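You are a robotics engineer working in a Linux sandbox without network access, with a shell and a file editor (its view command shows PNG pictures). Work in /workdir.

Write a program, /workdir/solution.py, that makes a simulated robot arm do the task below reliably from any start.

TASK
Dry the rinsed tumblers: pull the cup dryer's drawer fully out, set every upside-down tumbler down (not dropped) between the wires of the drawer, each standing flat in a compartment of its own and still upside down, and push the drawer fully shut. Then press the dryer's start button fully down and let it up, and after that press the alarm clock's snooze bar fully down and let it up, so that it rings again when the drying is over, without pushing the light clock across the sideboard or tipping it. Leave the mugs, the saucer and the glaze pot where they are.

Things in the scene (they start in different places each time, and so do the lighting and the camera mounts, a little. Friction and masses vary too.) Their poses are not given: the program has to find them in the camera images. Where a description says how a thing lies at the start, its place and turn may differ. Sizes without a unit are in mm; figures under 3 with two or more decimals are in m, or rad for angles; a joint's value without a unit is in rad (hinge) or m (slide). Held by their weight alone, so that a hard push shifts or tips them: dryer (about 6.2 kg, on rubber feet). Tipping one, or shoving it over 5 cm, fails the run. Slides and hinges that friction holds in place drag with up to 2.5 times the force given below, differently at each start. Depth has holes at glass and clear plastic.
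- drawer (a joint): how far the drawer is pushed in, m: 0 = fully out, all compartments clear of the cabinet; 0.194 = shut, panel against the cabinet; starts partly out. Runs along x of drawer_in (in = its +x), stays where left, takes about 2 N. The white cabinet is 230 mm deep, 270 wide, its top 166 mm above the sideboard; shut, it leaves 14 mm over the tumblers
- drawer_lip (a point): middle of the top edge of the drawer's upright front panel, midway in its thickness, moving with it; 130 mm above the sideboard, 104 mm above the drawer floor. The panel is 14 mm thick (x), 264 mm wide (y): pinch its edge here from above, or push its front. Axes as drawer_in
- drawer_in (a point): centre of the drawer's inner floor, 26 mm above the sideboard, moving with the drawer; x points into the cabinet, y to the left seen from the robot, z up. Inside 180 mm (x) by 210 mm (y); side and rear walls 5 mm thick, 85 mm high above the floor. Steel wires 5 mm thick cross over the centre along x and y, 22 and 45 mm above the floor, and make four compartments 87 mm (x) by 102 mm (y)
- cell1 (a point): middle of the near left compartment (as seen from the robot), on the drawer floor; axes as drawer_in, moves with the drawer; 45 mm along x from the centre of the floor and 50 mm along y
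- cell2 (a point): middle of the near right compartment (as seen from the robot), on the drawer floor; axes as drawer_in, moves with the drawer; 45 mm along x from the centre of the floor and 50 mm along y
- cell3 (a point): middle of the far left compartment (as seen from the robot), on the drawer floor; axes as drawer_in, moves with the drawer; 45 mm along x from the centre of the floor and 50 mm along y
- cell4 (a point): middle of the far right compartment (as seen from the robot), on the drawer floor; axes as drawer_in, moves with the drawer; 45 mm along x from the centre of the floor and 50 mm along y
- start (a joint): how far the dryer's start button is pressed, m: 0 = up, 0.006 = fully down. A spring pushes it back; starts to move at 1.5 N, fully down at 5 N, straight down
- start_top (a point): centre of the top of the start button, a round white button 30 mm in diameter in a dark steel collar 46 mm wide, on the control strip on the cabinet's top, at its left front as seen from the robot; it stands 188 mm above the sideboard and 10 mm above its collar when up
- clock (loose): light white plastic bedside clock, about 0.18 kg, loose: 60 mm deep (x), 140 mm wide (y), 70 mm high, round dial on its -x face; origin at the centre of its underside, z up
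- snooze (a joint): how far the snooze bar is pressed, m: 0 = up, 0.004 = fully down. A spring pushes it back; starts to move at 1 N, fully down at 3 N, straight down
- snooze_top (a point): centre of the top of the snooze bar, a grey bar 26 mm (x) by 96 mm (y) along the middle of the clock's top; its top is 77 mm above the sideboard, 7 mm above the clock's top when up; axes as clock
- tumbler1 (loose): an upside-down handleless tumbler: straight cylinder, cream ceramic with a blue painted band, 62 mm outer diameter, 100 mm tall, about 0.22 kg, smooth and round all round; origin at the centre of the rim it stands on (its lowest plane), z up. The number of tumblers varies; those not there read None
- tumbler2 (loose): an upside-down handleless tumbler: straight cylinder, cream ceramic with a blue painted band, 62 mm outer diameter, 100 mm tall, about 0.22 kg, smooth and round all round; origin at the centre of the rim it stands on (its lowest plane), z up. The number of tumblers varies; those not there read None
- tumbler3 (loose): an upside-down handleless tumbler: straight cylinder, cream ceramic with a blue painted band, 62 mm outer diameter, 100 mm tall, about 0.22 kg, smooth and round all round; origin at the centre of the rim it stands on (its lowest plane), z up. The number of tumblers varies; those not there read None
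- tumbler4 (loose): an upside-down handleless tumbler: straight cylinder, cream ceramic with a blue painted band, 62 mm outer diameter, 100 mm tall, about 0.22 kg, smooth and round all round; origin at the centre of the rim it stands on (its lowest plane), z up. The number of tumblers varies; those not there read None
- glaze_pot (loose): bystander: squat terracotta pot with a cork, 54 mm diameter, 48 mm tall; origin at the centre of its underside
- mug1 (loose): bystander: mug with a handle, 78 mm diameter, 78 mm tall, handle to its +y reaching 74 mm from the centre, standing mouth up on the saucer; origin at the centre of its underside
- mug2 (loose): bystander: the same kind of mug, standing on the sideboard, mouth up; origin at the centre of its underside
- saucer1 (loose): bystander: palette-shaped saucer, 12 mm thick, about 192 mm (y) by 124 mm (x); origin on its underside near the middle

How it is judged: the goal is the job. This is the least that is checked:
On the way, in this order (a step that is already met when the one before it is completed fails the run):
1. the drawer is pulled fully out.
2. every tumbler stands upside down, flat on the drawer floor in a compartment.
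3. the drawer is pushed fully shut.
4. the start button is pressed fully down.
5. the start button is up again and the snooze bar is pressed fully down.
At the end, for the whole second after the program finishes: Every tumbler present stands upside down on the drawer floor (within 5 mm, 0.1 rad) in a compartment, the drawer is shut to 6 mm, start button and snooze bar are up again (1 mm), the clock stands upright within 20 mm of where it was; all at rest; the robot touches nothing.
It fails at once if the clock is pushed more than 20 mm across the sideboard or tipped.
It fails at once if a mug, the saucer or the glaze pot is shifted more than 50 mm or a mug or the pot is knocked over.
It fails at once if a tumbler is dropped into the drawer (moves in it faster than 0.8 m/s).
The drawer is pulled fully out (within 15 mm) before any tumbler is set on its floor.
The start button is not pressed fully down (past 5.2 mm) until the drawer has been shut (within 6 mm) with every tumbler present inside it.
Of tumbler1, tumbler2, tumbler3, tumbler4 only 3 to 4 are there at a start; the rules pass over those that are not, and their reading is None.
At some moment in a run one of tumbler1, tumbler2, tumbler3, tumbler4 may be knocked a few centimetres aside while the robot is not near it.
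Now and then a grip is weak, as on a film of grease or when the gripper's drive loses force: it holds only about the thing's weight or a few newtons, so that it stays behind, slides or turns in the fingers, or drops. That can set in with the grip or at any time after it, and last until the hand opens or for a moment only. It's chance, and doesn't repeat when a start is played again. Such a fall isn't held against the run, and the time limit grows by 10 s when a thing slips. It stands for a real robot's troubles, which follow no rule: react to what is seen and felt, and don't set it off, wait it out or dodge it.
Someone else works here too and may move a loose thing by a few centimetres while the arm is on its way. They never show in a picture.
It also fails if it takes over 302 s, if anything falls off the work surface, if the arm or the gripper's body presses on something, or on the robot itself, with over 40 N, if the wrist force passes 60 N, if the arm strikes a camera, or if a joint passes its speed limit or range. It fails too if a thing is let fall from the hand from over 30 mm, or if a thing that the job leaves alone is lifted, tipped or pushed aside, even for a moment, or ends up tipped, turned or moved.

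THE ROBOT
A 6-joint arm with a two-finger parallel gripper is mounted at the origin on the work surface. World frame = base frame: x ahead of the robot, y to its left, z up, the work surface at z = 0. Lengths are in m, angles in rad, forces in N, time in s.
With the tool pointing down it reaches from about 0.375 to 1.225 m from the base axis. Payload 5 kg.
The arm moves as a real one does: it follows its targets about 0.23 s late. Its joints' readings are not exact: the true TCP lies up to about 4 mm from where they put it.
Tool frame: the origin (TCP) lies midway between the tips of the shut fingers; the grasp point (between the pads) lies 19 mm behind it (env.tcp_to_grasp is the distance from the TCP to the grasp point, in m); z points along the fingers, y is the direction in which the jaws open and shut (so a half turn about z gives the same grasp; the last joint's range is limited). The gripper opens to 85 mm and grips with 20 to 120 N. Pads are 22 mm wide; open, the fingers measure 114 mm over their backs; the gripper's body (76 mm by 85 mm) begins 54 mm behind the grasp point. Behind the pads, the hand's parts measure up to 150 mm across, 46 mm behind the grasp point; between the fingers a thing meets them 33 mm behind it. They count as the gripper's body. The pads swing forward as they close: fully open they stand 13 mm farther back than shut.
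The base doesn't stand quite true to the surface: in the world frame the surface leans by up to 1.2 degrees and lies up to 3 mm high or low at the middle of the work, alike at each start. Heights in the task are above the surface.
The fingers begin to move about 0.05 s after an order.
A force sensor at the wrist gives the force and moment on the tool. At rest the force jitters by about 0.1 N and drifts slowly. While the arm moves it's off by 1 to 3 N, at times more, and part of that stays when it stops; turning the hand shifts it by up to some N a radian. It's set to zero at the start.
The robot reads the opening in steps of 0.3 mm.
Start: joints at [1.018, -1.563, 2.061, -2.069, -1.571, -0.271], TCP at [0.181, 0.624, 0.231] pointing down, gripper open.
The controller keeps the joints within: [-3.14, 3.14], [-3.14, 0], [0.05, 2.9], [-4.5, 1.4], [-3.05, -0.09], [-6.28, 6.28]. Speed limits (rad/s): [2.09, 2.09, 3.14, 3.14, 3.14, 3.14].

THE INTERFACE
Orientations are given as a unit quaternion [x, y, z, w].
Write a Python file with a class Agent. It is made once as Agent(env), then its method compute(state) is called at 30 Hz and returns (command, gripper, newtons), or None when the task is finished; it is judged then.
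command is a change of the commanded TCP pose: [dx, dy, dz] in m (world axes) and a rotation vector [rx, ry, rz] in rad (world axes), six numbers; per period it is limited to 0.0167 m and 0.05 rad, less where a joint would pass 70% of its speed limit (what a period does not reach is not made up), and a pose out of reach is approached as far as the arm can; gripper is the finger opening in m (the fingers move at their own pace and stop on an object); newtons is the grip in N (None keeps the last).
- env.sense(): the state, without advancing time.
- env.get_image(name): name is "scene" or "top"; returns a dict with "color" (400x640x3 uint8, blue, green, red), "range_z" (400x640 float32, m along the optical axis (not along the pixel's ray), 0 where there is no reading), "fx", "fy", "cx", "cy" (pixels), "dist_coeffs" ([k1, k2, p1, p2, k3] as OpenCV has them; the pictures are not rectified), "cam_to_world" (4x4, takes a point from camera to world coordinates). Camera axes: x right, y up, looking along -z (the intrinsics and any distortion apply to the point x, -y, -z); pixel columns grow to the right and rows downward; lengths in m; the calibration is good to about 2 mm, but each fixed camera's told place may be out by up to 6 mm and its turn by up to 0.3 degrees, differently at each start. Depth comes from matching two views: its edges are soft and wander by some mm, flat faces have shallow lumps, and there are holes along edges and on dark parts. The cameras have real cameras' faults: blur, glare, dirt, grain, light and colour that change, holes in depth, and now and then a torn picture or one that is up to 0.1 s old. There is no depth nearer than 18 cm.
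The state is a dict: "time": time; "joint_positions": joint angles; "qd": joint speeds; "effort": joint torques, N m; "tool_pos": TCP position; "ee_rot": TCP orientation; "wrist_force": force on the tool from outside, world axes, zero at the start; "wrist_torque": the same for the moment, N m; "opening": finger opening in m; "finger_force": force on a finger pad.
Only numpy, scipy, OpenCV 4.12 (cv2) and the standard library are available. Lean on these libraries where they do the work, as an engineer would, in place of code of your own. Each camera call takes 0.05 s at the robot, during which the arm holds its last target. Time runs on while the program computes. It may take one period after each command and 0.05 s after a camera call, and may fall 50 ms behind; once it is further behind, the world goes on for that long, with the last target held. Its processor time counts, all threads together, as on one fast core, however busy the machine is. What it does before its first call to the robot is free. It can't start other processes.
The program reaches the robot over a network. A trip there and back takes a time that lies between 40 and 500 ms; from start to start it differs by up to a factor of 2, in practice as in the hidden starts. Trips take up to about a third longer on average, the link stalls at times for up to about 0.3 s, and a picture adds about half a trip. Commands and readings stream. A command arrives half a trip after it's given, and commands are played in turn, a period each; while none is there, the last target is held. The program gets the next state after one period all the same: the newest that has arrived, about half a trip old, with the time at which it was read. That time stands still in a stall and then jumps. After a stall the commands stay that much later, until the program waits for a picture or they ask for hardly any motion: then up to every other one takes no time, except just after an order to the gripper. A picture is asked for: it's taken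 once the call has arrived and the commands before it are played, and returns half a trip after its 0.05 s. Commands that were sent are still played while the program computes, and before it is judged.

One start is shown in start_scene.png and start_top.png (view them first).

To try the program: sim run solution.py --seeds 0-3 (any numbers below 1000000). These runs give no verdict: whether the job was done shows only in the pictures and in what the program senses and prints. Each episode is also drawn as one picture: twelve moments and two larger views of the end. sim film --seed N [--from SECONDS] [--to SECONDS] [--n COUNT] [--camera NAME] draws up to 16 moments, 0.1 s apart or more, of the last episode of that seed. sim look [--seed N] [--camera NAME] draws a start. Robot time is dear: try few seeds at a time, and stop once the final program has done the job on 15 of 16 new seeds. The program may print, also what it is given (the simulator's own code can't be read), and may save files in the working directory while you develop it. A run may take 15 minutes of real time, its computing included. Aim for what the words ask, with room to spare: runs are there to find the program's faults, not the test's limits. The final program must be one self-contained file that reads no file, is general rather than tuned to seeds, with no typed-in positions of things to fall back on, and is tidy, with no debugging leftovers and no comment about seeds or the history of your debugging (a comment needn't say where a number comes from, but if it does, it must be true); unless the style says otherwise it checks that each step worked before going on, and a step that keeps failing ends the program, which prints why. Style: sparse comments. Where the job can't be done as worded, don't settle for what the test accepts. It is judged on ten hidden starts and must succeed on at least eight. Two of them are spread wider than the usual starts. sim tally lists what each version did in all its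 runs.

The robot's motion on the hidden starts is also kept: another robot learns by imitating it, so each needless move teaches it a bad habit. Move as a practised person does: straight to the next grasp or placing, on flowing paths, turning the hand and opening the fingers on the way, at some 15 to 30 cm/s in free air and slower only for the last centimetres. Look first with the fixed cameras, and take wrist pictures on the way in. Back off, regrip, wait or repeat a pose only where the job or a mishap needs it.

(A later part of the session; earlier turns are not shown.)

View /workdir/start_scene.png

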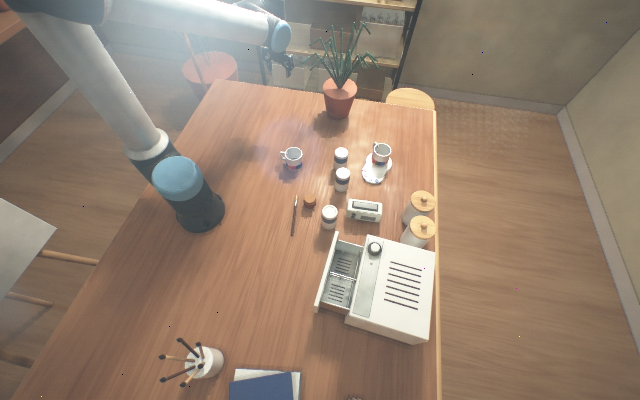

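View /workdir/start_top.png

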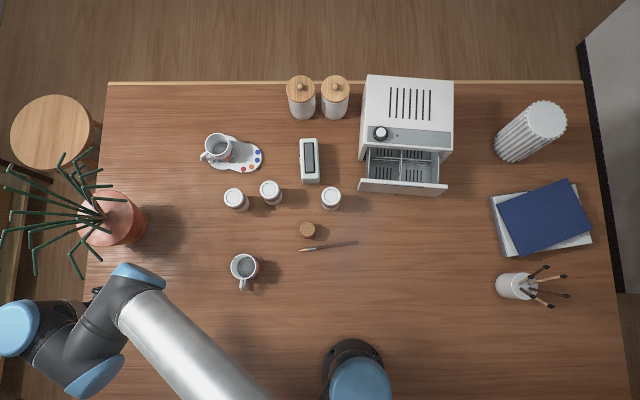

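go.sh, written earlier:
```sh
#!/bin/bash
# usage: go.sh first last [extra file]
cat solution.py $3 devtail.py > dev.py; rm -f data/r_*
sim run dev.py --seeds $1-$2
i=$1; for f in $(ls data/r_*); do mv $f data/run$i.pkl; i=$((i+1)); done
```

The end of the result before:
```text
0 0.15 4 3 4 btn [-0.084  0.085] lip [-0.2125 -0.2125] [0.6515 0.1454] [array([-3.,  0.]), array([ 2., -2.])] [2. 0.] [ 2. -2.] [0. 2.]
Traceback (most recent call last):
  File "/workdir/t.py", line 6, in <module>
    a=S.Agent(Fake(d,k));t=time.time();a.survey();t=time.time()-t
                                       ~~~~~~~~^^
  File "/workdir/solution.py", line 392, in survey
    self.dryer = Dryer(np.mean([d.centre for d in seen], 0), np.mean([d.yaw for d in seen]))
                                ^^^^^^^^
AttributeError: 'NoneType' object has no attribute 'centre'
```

```bash
cd /workdir; cat > v.py <<'E'
from u import *
import solution as S
o=[]
for i in (0,1):
  d=load(i);r=[]
  for n in('top','scene'):
    c=S.Camera(Fake(d),n);print(list(S.blobs(c.surface(.166)>0,.02)),S.find_dryer(c))
    r.append(np.vstack([(c.surface(z)*127+128).astype('u1')[::-1,::-1] for z in ((.166,),(.1,.073))[1-i]]))
  o.append(np.hstack(r))
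cv2.imwrite('pics/a.png',np.vstack(o))
E
python3 v.py
```

View /workdir/pics/a.png

```text
[(array([ 0.7553, -0.209 ]), 0.2685694694519043, 0.2277098298072815, np.float64(1.4601389208668507), 0.05711399878567347)] <solution.Dryer object at 0x7f8146249450>
[(array([ 0.7516, -0.2159]), 0.2695527970790863, 0.23029406368732452, np.float64(1.4536876794422426), 0.05598199851888519)] <solution.Dryer object at 0x7f815c6c2d70>
[(array([ 0.6831, -0.1791]), 0.26741719245910645, 0.23013943433761597, np.float64(1.6717181312392375), 0.05755599996992955)] <solution.Dryer object at 0x7f815c79dd90>
[(array([ 0.6906, -0.192 ]), 0.2693157494068146, 0.23224221169948578, np.float64(1.6775316953855828), 0.056890000433325705)] <solution.Dryer object at 0x7f81462448d0>
```

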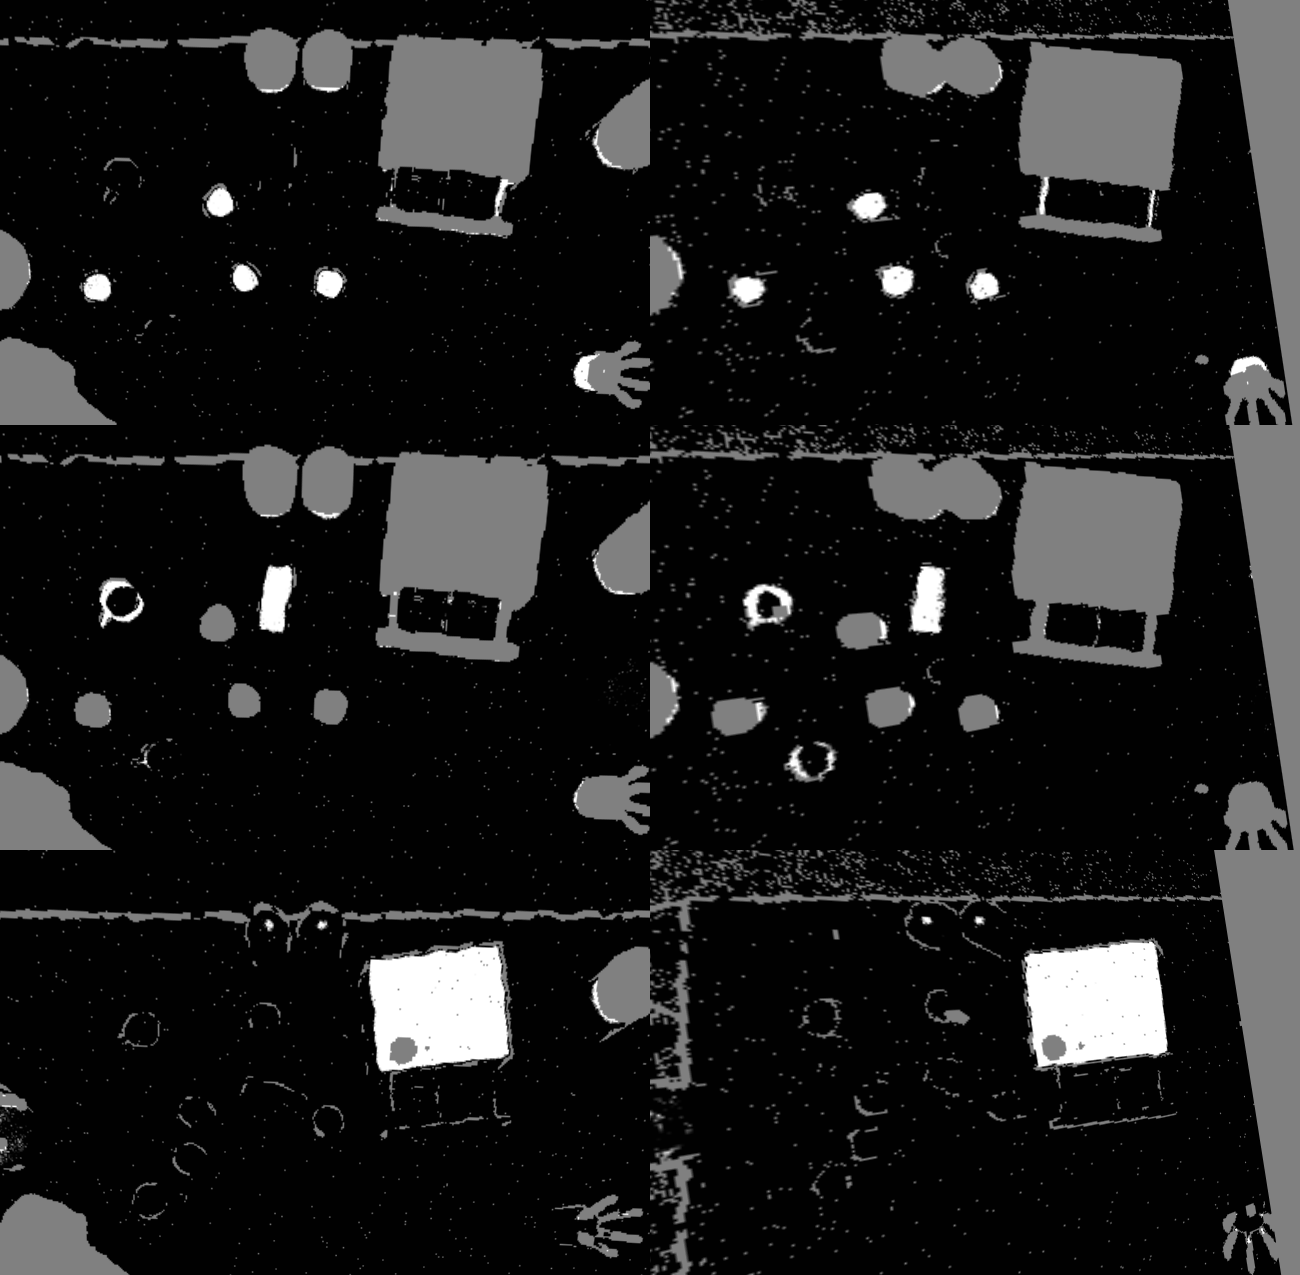

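```bash
cd /workdir; cat > v.py <<'E'
from u import *
import solution as S
o=[]
for i in range(16):
  d=load(i)
  for n in('top','scene'):
    med=np.median([x['range_z'] for x in d[n]],0);mc=np.median([cv2.blur(x['color'].mean(2)/x['color'].mean(),(3,3)) for x in d[n]],0)
    for k in range(4):
      x=d[n][k];c=S.Camera(Fake(d,k),n);z=x['range_z'];bad=((abs(z-med)>.04)&(z>0)&(med<1.5)&(med>.5))
      dc=abs(cv2.blur(x['color'].mean(2)/x['color'].mean(),(3,3))-mc)
      f=S.find_dryer(c)
      if f is None or (dc>.25).sum()>300 or ((z==0)&(med>0)&(med<1.5)).sum()>5000:
        print(i,n,k,f is None,bad.sum(),(dc>.25).sum(),((z==0)&(med>0)&(med<1.5)).sum(),[b[1:3] for b in S.blobs(c.surface(.166)>0,.02)])
        o.append(np.hstack([x['color'],cv2.applyColorMap(np.clip(np.nan_to_num(c.height+.02)/.21*255,0,255).astype('u1'),cv2.COLORMAP_TURBO)]))
cv2.imwrite('pics/a.png',np.vstack(o[:3]))
E
python3 v.py
```

View /workdir/pics/a.png

```text
0 top 2 True 1626 0 3104 [(0.26722410321235657, 0.23026247322559357)]
0 scene 0 False 4507 0 6397 [(0.2695527970790863, 0.23029406368732452)]
0 scene 1 False 4393 5 6536 [(0.26863980293273926, 0.23109635710716248)]
0 scene 2 False 4378 0 6527 [(0.2694034278392792, 0.2299603968858719)]
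0 scene 3 False 4487 0 6453 [(0.27107346057891846, 0.23019425570964813)]
1 scene 0 False 3978 0 5886 [(0.2693157494068146, 0.23224221169948578)]
1 scene 1 False 3985 0 5835 [(0.2728823721408844, 0.23298484086990356)]
1 scene 2 False 3799 0 5916 [(0.27305907011032104, 0.23205357789993286)]
1 scene 3 False 3792 0 5921 [(0.26768603920936584, 0.2319062054157257)]
2 top 0 True 1737 0 3410 [(0.27089986205101013, 0.2282610982656479)]
2 top 1 True 1862 0 3305 [(0.2687377333641052, 0.2280099242925644)]
2 top 3 True 1801 0 3543 [(0.27170562744140625, 0.22579482197761536)]
2 scene 0 False 3090 0 5689 [(0.26606285572052, 0.23082008957862854)]
2 scene 1 False 2895 0 5771 [(0.26875415444374084, 0.2312735617160797)]
2 scene 2 False 2897 0 5966 [(0.2666389048099518, 0.2314605712890625)]
2 scene 3 False 2964 0 6014 [(0.26697492599487305, 0.2315322756767273)]
3 scene 0 False 4482 0 7322 [(0.26596128940582275, 0.22807557880878448)]
3 scene 1 False 4480 0 7744 [(0.2639245390892029, 0.228740394115448)]
3 scene 2 False 4415 0 7774 [(0.26780053973197937, 0.22834503650665283)]
3 scene 3 False 4607 0 7829 [(0.26599809527397156, 0.23039843142032623)]
4 top 1 True 1952 0 3318 [(0.2756538689136505, 0.22980540990829468)]
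4 top 3 True 1746 0 3457 [(0.27180716395378113, 0.2322162538766861)]
4 scene 0 False 4547 0 6970 [(0.2664709687232971, 0.23025161027908325)]
4 scene 1 False 4369 0 7160 [(0.26721975207328796, 0.23072828352451324)]
4 scene 2 False 4360 0 7174 [(0.2654610276222229, 0.23160943388938904)]
4 scene 3 False 4339 0 7275 [(0.2678984999656677, 0.22856014966964722)]
5 scene 0 False 4320 0 6740 [(0.2659599781036377, 0.22857333719730377)]
5 scene 1 False 4226 0 6815 [(0.26753783226013184, 0.22980809211730957)]
5 scene 2 False 4171 0 6799 [(0.2670063376426697, 0.23113253712654114)]
5 scene 3 False 4226 0 6932 [(0.2664422392845154, 0.23119495809078217)]
6 scene 0 False 3885 0 6893 [(0.2688978910446167, 0.22932253777980804)]
6 scene 1 False 3912 0 6966 [(0.27019408345222473, 0.22826950252056122)]
6 scene 2 False 3929 0 6533 [(0.2720392644405365, 0.22736909985542297)]
6 scene 3 False 3996 0 6648 [(0.26769155263900757, 0.22746631503105164)]
7 scene 0 False 3716 0 6283 [(0.2696378529071808, 0.2279830425977707)]
7 scene 1 False 3950 0 6266 [(0.2667679786682129, 0.2286936193704605)]
7 scene 2 False 3780 0 6899 [(0.26656198501586914, 0.22807730734348297)]
7 scene 3 False 3779 0 6451 [(0.26729917526245117, 0.23038408160209656)]
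8 scene 0 False 4594 0 7576 [(0.2676164209842682, 0.23100610077381134)]
8 scene 1 False 4476 0 7424 [(0.2669026553630829, 0.2285946160554886)]
8 scene 2 False 4480 0 8284 [(0.26803138852119446, 0.22856052219867706)]
8 scene 3 False 4458 0 7526 [(0.26589399576187134, 0.22970050573349)]
9 top 0 True 1399 0 3047 [(0.2658803462982178, 0.22777561843395233)]
9 top 1 True 1489 0 2922 [(0.2650688588619232, 0.2284146100282669)]
9 top 2 True 1528 0 2879 [(0.26800787448883057, 0.2262629270553589)]
9 top 3 True 1525 0 3012 [(0.2651076912879944, 0.22805501520633698)]
9 scene 0 False 4376 0 6693 [(0.27011772990226746, 0.2281763255596161)]
9 scene 1 False 4310 0 6871 [(0.2676905691623688, 0.230002298951149)]
9 scene 2 False 4476 0 6898 [(0.2683050036430359, 0.22910815477371216)]
9 scene 3 False 4196 0 6954 [(0.26619428396224976, 0.23030994832515717)]
10 scene 0 False 4078 0 6388 [(0.2659217119216919, 0.23216047883033752)]
10 scene 1 False 4278 0 5983 [(0.27086248993873596, 0.23012381792068481)]
10 scene 2 False 4035 0 6844 [(0.26640987396240234, 0.22920553386211395)]
10 scene 3 False 3875 0 6753 [(0.27059370279312134, 0.22943541407585144)]
11 top 0 True 1570 0 2764 [(0.270310640335083, 0.22702522575855255)]
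11 top 3 True 1511 0 2879 [(0.270650178194046, 0.22746551036834717)]
11 scene 0 False 3979 0 6573 [(0.26934531331062317, 0.23056626319885254)]
11 scene 1 False 3854 0 6801 [(0.2684045135974884, 0.2310134619474411)]
11 scene 2 False 3741 0 7375 [(0.26956331729888916, 0.22957377135753632)]
11 scene 3 False 3753 0 6901 [(0.2720482349395752, 0.23145948350429535)]
12 scene 0 False 3189 0 5486 [(0.2645147144794464, 0.22943347692489624)]
12 scene 1 False 3320 0 5446 [(0.26434460282325745, 0.230355903506279)]
12 scene 2 False 3395 0 5283 [(0.26457521319389343, 0.23094429075717926)]
12 scene 3 False 3265 0 5468 [(0.2663472890853882, 0.22951246798038483)]
13 scene 0 False 3283 0 5896 [(0.2680072486400604, 0.23195196688175201)]
13 scene 1 False 3305 0 5838 [(0.2677842676639557, 0.23327745497226715)]
13 scene 2 False 3139 0 6171 [(0.2666063606739044, 0.23186859488487244)]
13 scene 3 False 3430 0 5872 [(0.26764219999313354, 0.2326200306415558)]
14 scene 0 False 4170 1113 7460 [(0.27251261472702026, 0.23249581456184387)]
14 scene 1 False 4126 10 7228 [(0.2697371244430542, 0.23314626514911652)]
14 scene 2 False 4252 16 7361 [(0.27131032943725586, 0.2334762066602707)]
14 scene 3 False 4298 1066 7427 [(0.2730053663253784, 0.2327568531036377)]
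15 scene 0 False 3501 0 6190 [(0.26876774430274963, 0.22968310117721558)]
15 scene 1 False 3530 0 6036 [(0.2673729360103607, 0.23006632924079895)]
15 scene 2 False 3683 0 5620 [(0.2656986713409424, 0.23008880019187927)]
15 scene 3 False 3608 0 5924 [(0.26724424958229065, 0.2292558252811432)]
```

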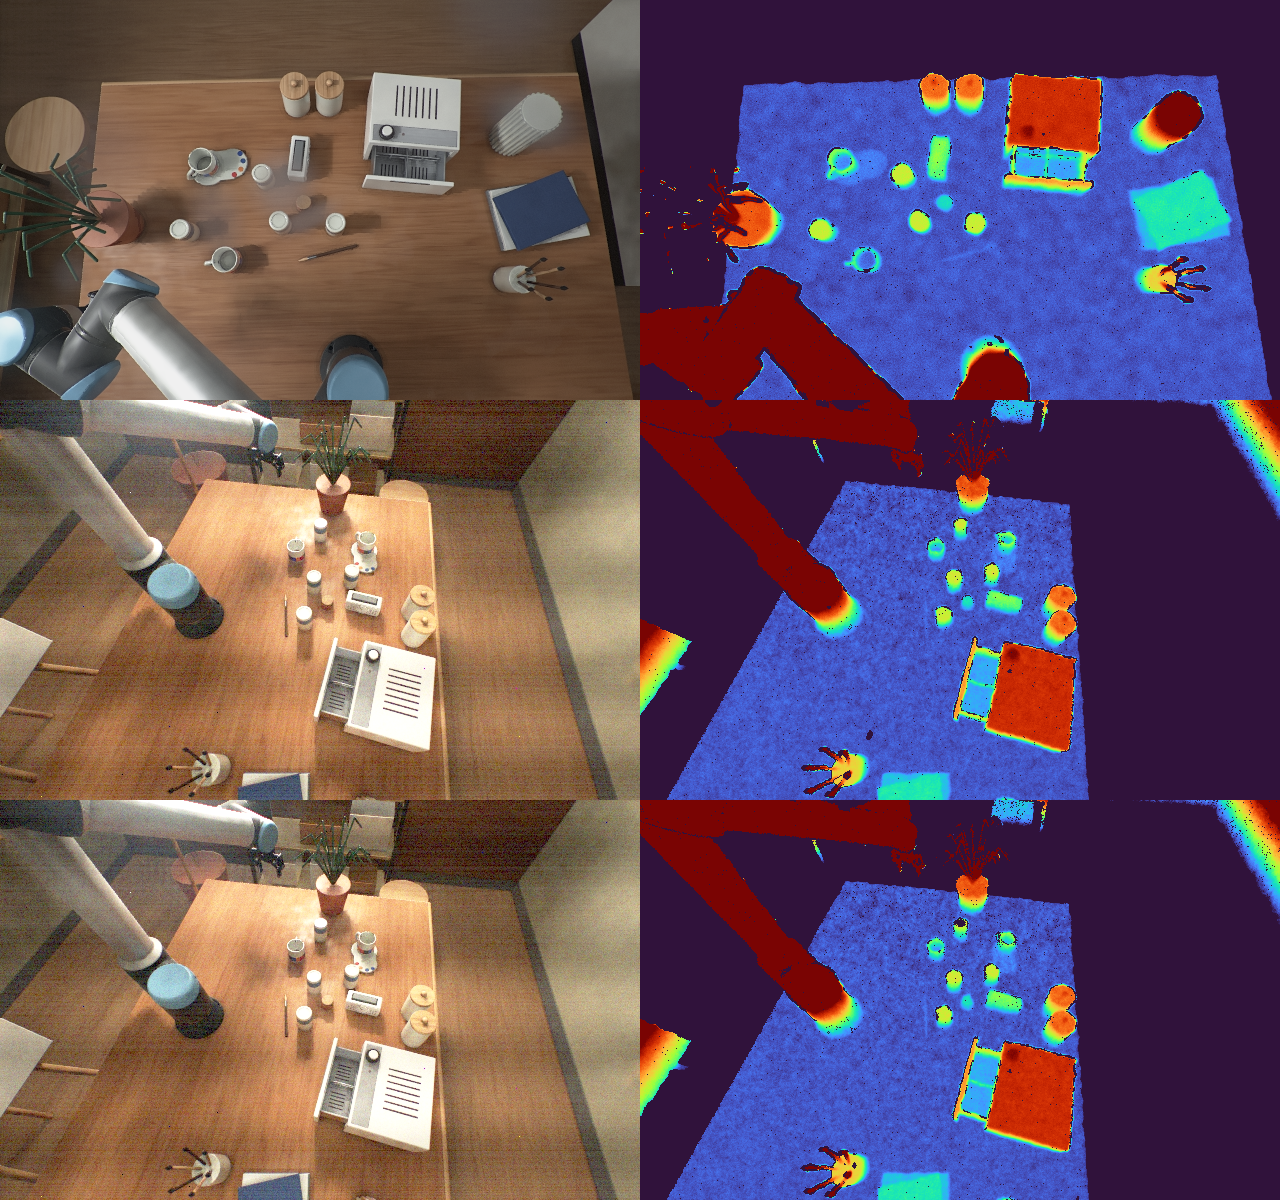

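```bash
cd /workdir; python3 - <<'E'
s=open('solution.py').read()
s=s.replace("""    grid = millimetre_grid(-45, 95, -85, 85)
    x, y = np.moveaxis(grid, -1, 0) * 1000
""","""    grid = millimetre_grid(-55, 105, -95, 95)
    x, y = np.mgrid[-45:96, -85:86]
""")
s=s.replace("""        try:
            match, warp = cv2.findTransformECC(
                template, picture, np.eye(2, 3, dtype=np.float32), cv2""","""        col, row = cv2.minMaxLoc(cv2.matchTemplate(picture, template, cv2.TM_CCOEFF_NORMED))[3]
        try:
            match, warp = cv2.findTransformECC(
                template, picture, np.float32([[1, 0, col], [0, 1, row]]), cv2""")
s=s.replace("(RADIUS - 0.001)","(RADIUS - 0.003)")
open('solution.py','w').write(s)
E
python3 t.py && ./go.sh 0 1
```

```text
0 0.15 4 3 4 btn [-0.084  0.085] lip [-0.2125 -0.2125] [0.6515 0.1454] [array([-3.,  0.]), array([ 2., -2.])] [2. 2.] [ 2. -6.] [0. 2.]
1 0.16 4 4 4 btn [-0.082  0.085] lip [-0.2372 -0.2344] [0.5269 0.1497] [array([-1.,  3.]), array([ 3., -4.])] [ 2. -6.] [ 6. -2.] [ 2. -6.] [ 6. -8.]
2 0.16 3 3 3 btn [-0.083  0.086] lip [-0.2479 -0.2462] [0.5711 0.0108] [array([-3.,  2.]), array([ 2., -4.])] [ 6. -8.] [ 2. -8.] [ 2. -4.]
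3 0.17 4 4 4 btn [-0.083  0.086] lip [-0.2485 -0.2473] [0.564  0.1499] [array([-4.,  4.]), array([ 6., -5.])] [ 4. -8.] [ 8. -6.] [  4. -10.] [  2. -10.]
4 0.16 3 3 3 btn [-0.083  0.086] lip [-0.2245 -0.2192] [0.7068 0.0101] [array([-3.,  3.]), array([ 4., -5.])] [ 6. -8.] [  2. -14.] [ 8. -6.]
5 0.16 4 4 4 btn [-0.083  0.086] lip [-0.226  -0.2196] [ 0.5726 -0.0513] [array([-2.,  3.]), array([ 2., -4.])] [  6. -10.] [  6. -10.] [ 6. -8.] [  4. -12.]
6 0.15 4 4 4 btn [-0.084  0.086] lip [-0.2389 -0.2351] [0.6844 0.0082] [array([-3.,  1.]), array([ 2., -3.])] [ 6. -8.] [ 0. -8.] [ 6. -8.] [ 4. -6.]
7 0.16 3 3 3 btn [-0.083  0.085] lip [-0.2034 -0.2015] [0.6605 0.0205] [array([-2.,  4.]), array([ 1., -1.])] [ 2. -4.] [10.  0.] [ 6. -6.]
8 0.16 4 4 4 btn [-0.083  0.086] lip [-0.2094 -0.2078] [0.5622 0.0567] [array([-5.,  2.]), array([ 4., -3.])] [ 8. -8.] [ 10. -10.] [  4. -10.] [  2. -10.]
9 0.16 4 4 4 btn [-0.083  0.086] lip [-0.2165 -0.2166] [0.7091 0.1048] [array([-3.,  1.]), array([ 2., -3.])] [ 4. -6.] [ 6. -6.] [ 6. -2.] [ 6. -6.]
10 0.16 3 3 3 btn [-0.083  0.085] lip [-0.2304 -0.2251] [0.6157 0.01  ] [array([-3.,  4.]), array([ 4., -5.])] [ 6. -6.] [ 6. -8.] [ 8. -6.]
11 0.17 4 4 4 btn [-0.083  0.086] lip [-0.2456 -0.2445] [ 0.6468 -0.0091] [array([-6.,  4.]), array([ 1., -0.])] [ 2. -2.] [ 4. -2.] [ 2. -2.] [  2. -10.]
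12 0.17 4 4 4 btn [-0.083  0.086] lip [-0.2372 -0.2322] [0.7116 0.0018] [array([-4.,  4.]), array([ -0., -11.])] [  4. -10.] [  6. -12.] [ 10. -10.] [  6. -10.]
13 0.13 3 3 3 btn [-0.083  0.086] lip [-0.2492 -0.2462] [0.6967 0.019 ] [array([1., 1.]), array([ 3., -4.])] [ 4. -6.] [ 4. -6.] [  4. -10.]
14 0.13 3 3 3 btn [-0.084  0.086] lip [-0.223  -0.2217] [0.5476 0.0442] [array([-2.,  1.]), array([ 1., -5.])] [ 6. -8.] [ 4. -8.] [ 4. -4.]
15 0.12 3 3 3 btn [-0.083  0.086] lip [-0.2245 -0.2214] [0.558 0.078] [array([-2.,  3.]), array([ 3., -5.])] [  2. -12.] [ 2. -6.] [  4. -10.]
seed 0: ran (43.78 s, 0.08 s of it while the program computed)
  peaks (forces smoothed over 0.04 s; joint_speed as a share of its limit): {'wrist_N': 43.67, 'joint_speed': 0.36}
  printed:
    stop [ 0.0015 -0.0005]
    hover [0.43  0.034] [array([ 0.002, -0.002])]
    down -0.025109031501482706
    hover [0.442 0.206] []
    down -0.02510585807980653
    hover [0.59 0.26] [array([-0.002, -0.006])]
    down -0.025077405931536914
    hover [0.422 0.504] [array([ 0.002, -0.002])]
    down -0.0249715676099993
    cells []
    shut [-0.0258 -0.0003]
    press -0.01226937965411301
    press -0.011979876390476707
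seed 1: stopped at 11.16 s: the force at the wrist passed 60 N (11.16 s, 0.08 s of it while the program computed)
  peaks (forces smoothed over 0.04 s; joint_speed as a share of its limit): {'wrist_N': 60.4, 'joint_speed': 0.58}
  printed:
    stop [ 0.0014 -0.0003]
    hover [0.476 0.032] []
    down -0.02507296155473951
seed 0 drawn, picture: /workdir/pics/film_18_0.png
seed 1 drawn, picture: /workdir/pics/film_18_1.png
2 run
```

```bash
cd /workdir; cat > lg.py <<'E'
from u import *
import sys
L=run(sys.argv[1]);a,b,n=float(sys.argv[2]),float(sys.argv[3]),int(sys.argv[4])
for r in L[::n]:
  if a<=r['time']<=b: print('%.2f'%r['time'],r['ph'],(r['pos']*1e3).round(1),((r['tgt']-r['pos'])*1e3).round(1),r['wrist_force'].round(1),'%.1f %.1f'%(r['opening']*1e3,r['finger_force']))
E
python3 lg.py 0 4 14 4;  python3 lg.py 1 10.5 12 1
```

View /workdir/pics/film_18_0.png

```text
4.11 open_drawer/move [ 446.4 -179.9  180.3] [  8.9 -30.8 -56.2] [ 1.3 -0.1  0.8] 45.0 0.0
4.25 open_drawer/move [ 452.6 -200.2  160.1] [  2.7 -10.6 -48.9] [ 1.  -1.  -0.5] 45.0 0.0
4.39 open_drawer/wait [ 454.6 -207.7  141. ] [  0.7  -3.1 -33. ] [0.6 0.3 0.6] 45.0 0.0
4.53 open_drawer/grip/wait [ 455.2 -209.9  126. ] [  0.1  -0.9 -18. ] [1.6 0.8 0. ] 45.0 0.0
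4.66 open_drawer/grip/wait [ 455.3 -210.5  115.1] [ 0.1 -0.3 -7.1] [ 1.   0.4 -0.7] 45.0 0.0
4.78 open_drawer/grip/wait [ 455.3 -210.6  110.5] [ 0.1 -0.1 -2.5] [ 0.7  0.7 -0.4] 34.3 0.0
4.93 open_drawer/move [ 455.6 -210.8  108.9] [-0.9 -0.  -0.9] [ 0.9  5.2 12. ] 13.4 28.3
5.06 open_drawer/move [ 455.7 -210.9  108.8] [-12.8  -1.2  -0.8] [-3.3  9.2 18.9] 13.4 29.2
5.19 open_drawer/move [ 455.8 -211.   108.7] [-36.2  -3.7  -0.7] [ 0.2 10.2 18.2] 13.4 29.1
5.32 open_drawer/move [ 453.  -211.3  108.7] [-57.   -6.   -0.7] [ 4.4 11.1 15.4] 13.4 28.8
5.46 open_drawer/move [ 439.8 -212.7  108.7] [-56.6  -5.9  -0.7] [ 4.8 12.7 13.4] 13.4 28.6
5.59 open_drawer/move [ 420.  -214.9  108.6] [-39.2  -4.   -0.6] [ 4.3 13.6 11.9] 13.4 28.3
5.72 open_drawer/move [ 400.4 -217.   108.6] [-21.6  -2.1  -0.6] [ 2.4 11.6 11.7] 13.4 28.3
5.86 open_drawer/move [ 388.8 -218.3  108.6] [-12.   -1.   -0.6] [ 2.8  9.4 12.6] 13.4 28.3
5.99 open_drawer/move [ 383.2 -218.9  108.5] [-8.4 -0.7 -0.5] [ 2.5  8.6 12.8] 13.4 28.4
6.12 open_drawer/move [ 380.  -219.2  108.5] [-7.2 -0.5 -0.5] [ 3.3  8.7 12.8] 13.4 28.4
6.26 open_drawer/move [ 377.7 -219.5  108.5] [-6.8 -0.5 -0.5] [ 3.2  8.3 12.9] 13.4 28.4
6.40 open_drawer/wait [ 376.3 -219.7  108.7] [ 1.3  0.3 -0.2] [28.   3.7 -4.5] 13.4 27.0
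6.80 pick/move [ 376.7 -219.5  108.5] [0.9 0.1 8.1] [ 0.6  0.8 -0.3] 51.6 0.0
6.93 pick/move [ 377.3 -219.5  108.6] [ 0.4  0.3 32. ] [ 0.5  0.8 -0.3] 70.9 0.0
7.07 pick/move [ 377.4 -219.4  111.1] [ 5.3 13.  53.2] [ 0.9  0.5 -1. ] 84.9 0.0
7.20 pick/move [ 377.6 -219.3  122.8] [17.2 43.6 51.6] [-0.1  0.7 -1.4] 84.9 0.0
7.33 pick/move [ 379.8 -215.3  143.3] [26.4 68.8 31.7] [-0.2 -0.8  0.4] 84.9 0.0
7.47 pick/move [ 386.7 -199.   161.2] [30.7 81.2 13.8] [ 0.9 -0.9  1.8] 84.9 0.0
7.59 pick/move [ 396.2 -175.1  169.9] [32.4 86.   5.1] [-0.2 -0.   0.1] 84.9 0.0
7.73 pick/move [ 407.7 -145.5  173.5] [32.1 85.1  1.5] [-0.5 -0.7  1.4] 84.9 0.0
7.87 pick/move [ 418.8 -117.1  174.5] [32.2 85.3  0.3] [-1.   0.  -0.2] 84.9 0.0
8.00 pick/move [430.  -88.6 174.9] [32.8 86.9 -3.1] [-1.2  0.1  0.6] 84.9 0.0
8.13 pick/move [440.9 -60.4 175. ] [ 32.4  85.6 -14.7] [-0.5 -0.3  0. ] 84.9 0.0
8.27 pick/move [452.  -32.4 174.1] [ 24.   64.3 -27.3] [-1.8 -0.7  0.3] 84.9 0.0
8.91 pick/move [475.8  31.4 145.7] [ 0.2  0.6 -2.7] [-2.  -0.4 -0.2] 84.9 0.0
9.05 pick/move [475.9  31.8 145.2] [  0.1   0.2 -18.2] [-1.7 -0.4 -0. ] 84.9 0.0
9.18 pick/move [476.1  31.9 144.4] [ -0.1   0.1 -43.4] [-1.7 -0.4  0.6] 84.9 0.0
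9.32 pick/move [476.3  31.9 137.9] [ -0.3   0.1 -51.8] [-1.7 -0.3  0.9] 84.9 0.0
9.46 pick/move [476.5  31.9 119.8] [ -0.5   0.1 -47. ] [-2.   0.1 -0.4] 84.9 0.0
9.58 pick/move [476.4  31.9 102.3] [ -0.4   0.1 -38.1] [-1.9  0.2  0.5] 84.9 0.0
9.72 pick/wait [476.3  31.9  86.7] [ -0.3   0.1 -22.7] [-1.6 -0.5  0.1] 84.9 0.0
9.85 pick/grip/wait [476.1  31.9  73.9] [-0.1  0.1 -9.9] [-1.8 -0.5 -0.2] 84.9 0.0
9.98 pick/grip/wait [476.   32.   67.4] [ 0.   0.  -3.4] [-1.7 -0.2 -0.4] 84.3 0.0
10.12 pick/grip/wait [476.1  31.9  65.2] [-0.1  0.1 -1.2] [-1.8 -0.7  0.7] 67.0 0.7
10.25 put/move [476.7  31.8  64.9] [-0.7  0.2  3.6] [-6.8  1.1 20. ] 61.4 25.1
10.38 put/yield_to [476.9  31.8  64.9] [  5.  -35.1   6.2] [-7.3  1.2 22.5] 61.4 25.3
10.51 put/yield_to [476.3  31.9  65.3] [ 13.3 -82.4   4.6] [-1.6 -0.5 -3.4] 61.4 27.8
10.65 put/yield_to [477.6  21.9  68.5] [  19.9 -119.4    0.2] [-2.   1.8 -2.6] 61.4 27.8
10.78 put/yield_to [483.7  -9.5  69.8] [  21.6 -135.2   -2.2] [-1.9  2.2 -2.8] 61.4 27.8
10.90 put/yield_to [490.3 -45.5  69.6] [  22.8 -146.3   -3.2] [-1.9  0.6 -1.6] 61.4 27.8
11.05 put/yield_to [499.  -94.8  68.7] [  21.9 -144.1   -3.5] [-14.9  37.3  31.3] 60.8 86.3
10.52 put/yield_to [484.9 -63.   67. ] [  71.3 -133.5   -1.5] [-7.  16.9  0.4] 61.4 28.3
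10.56 put/yield_to [491.9 -75.7  66.8] [  70.1 -131.3   -1.5] [-7.2 17.6  0.4] 61.4 28.3
10.59 put/yield_to [497.5 -85.9  66.7] [  70.2 -131.6   -1.5] [-8.2 18.   0.8] 61.4 28.2
10.62 put/yield_to [503.1 -96.2  66.6] [  70.3 -131.8   -1.5] [-7.8 17.4  0.5] 61.4 28.2
10.66 put/yield_to [ 508.8 -106.6   66.4] [  70.4 -131.9   -1.5] [-8.4 17.2  1.1] 61.4 28.1
10.69 put/wait [ 514.4 -117.    66.3] [  64.8 -121.5   -1.4] [-9.2 17.7  3.1] 61.4 28.2
10.72 put/wait [ 520.2 -127.4   66.2] [  59.  -111.1   -1.3] [-11.3  19.8  10.9] 61.4 29.0
10.76 put/wait [ 526.  -137.9   66.2] [  53.2 -100.6   -1.3] [-13.5  20.2  15.8] 61.4 29.3
10.78 pick/move [ 530.4 -145.8   66.2] [ 48.8 -92.7  -0.6] [-14.9  21.3  18.1] 61.4 29.6
11.08 pick/move [ 571.3 -223.    64.7] [  7.9 -15.5   2.2] [-13.3  15.7   5.6] 72.1 0.0
11.12 pick/move [ 573.  -226.4   64.6] [  6.2 -12.1   4.8] [-15.9  17.7  10.3] 72.1 0.0
11.15 pick/move [ 574.3 -229.    64.5] [ 4.9 -9.5  8.4] [-16.3  18.6  10.1] 72.1 0.0
11.18 pick/move [ 575.2 -230.9   64.4] [ 4.  -7.5 13. ] [-17.1  20.4  12.4] 72.1 0.0
11.22 pick/move [ 575.9 -232.4   64.3] [ 3.3 -6.  18.6] [-17.2  20.1  10.9] 72.1 0.0
11.25 pick/move [ 576.5 -233.6   64.3] [ 2.7 -4.9 25.1] [-16.9  20.2  11.5] 72.1 0.0
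11.28 pick/move [ 576.7 -234.2   64.3] [ 2.5 -4.3 32.6] [-16.8  19.2   9. ] 72.1 0.0
11.32 pick/move [ 577.  -235.    64.6] [ 2.2 -3.5 40.8] [-15.4  15.7   1.3] 72.1 0.0
11.34 pick/move [ 577.1 -235.3   64.9] [ 2.1 -3.2 49.8] [-14.6  14.   -2.9] 72.1 0.0
11.38 pick/move [ 577.1 -235.7   65.9] [ 2.1 -2.8 58.1] [-14.6  13.7  -4.4] 72.1 0.0
11.42 pick/move [ 577.1 -235.9   67.5] [ 2.  -2.6 65.6] [-14.3  13.   -5.3] 72.1 0.0
11.45 pick/move [ 577.2 -236.1   69.8] [ 1.8 -2.  71.5] [-13.2  11.5  -5.6] 72.1 0.0
11.48 pick/move [ 577.4 -236.4   72.9] [ 1.2 -0.1 75.5] [-5.1  1.6 -4.3] 72.1 0.0
11.52 pick/move [ 578.1 -237.3   77.4] [-0.4  3.5 77.3] [-3.  -1.3 -1.4] 72.1 0.0
11.54 pick/move [ 578.6 -237.7   81.3] [-2.1  8.  78.8] [-2.7 -1.8 -1.6] 72.1 0.0
11.57 pick/move [ 578.9 -238.1   86.9] [-4.  13.5 77.8] [-3.  -1.  -0.7] 74.5 0.0
11.62 pick/move [ 579.1 -238.3   94.9] [-6.3 20.3 73.6] [-3.5 -1.4 -0.7] 79.9 0.0
11.65 pick/move [ 579.3 -238.5  101.9] [-8.9 28.3 69.6] [-2.7 -1.1  0.4] 84.0 0.0
11.68 pick/move [ 579.5 -238.5  109.2] [-11.7  37.   64.2] [-3.  -2.1  0.7] 84.9 0.0
11.72 pick/move [ 579.5 -238.3  116.7] [-14.5  45.7  57.8] [-3.1 -2.2  0.4] 84.9 0.0
11.75 pick/move [ 579.4 -237.7  124.2] [-17.1  54.1  50.8] [-2.5 -2.7  0.5] 84.9 0.0
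11.78 pick/move [ 579.1 -236.6  131.3] [-19.6  61.8  43.7] [-2.5 -2.7  0.7] 84.9 0.0
11.82 pick/move [ 578.6 -234.7  138.1] [-21.8  68.8  36.9] [-3.3 -2.7  0.8] 84.9 0.0
11.85 pick/move [ 577.8 -232.   144.4] [-23.8  75.   30.6] [-3.1 -2.9  1.3] 84.9 0.0
11.88 pick/move [ 576.7 -228.3  150.1] [-25.4  80.2  24.9] [-3.1 -3.1  0.2] 84.9 0.0
11.92 pick/move [ 575.3 -223.6  155.2] [-26.8  84.5  19.8] [-1.8 -2.5  1.5] 84.9 0.0
11.95 pick/move [ 573.6 -218.1  159.5] [-27.9  87.9  15.5] [-1.6 -2.7  0.6] 84.9 0.0
11.97 pick/move [ 572.2 -213.4  162.3] [-29.2  92.2  12.7] [-2.4 -2.6  0.7] 84.9 0.0
```

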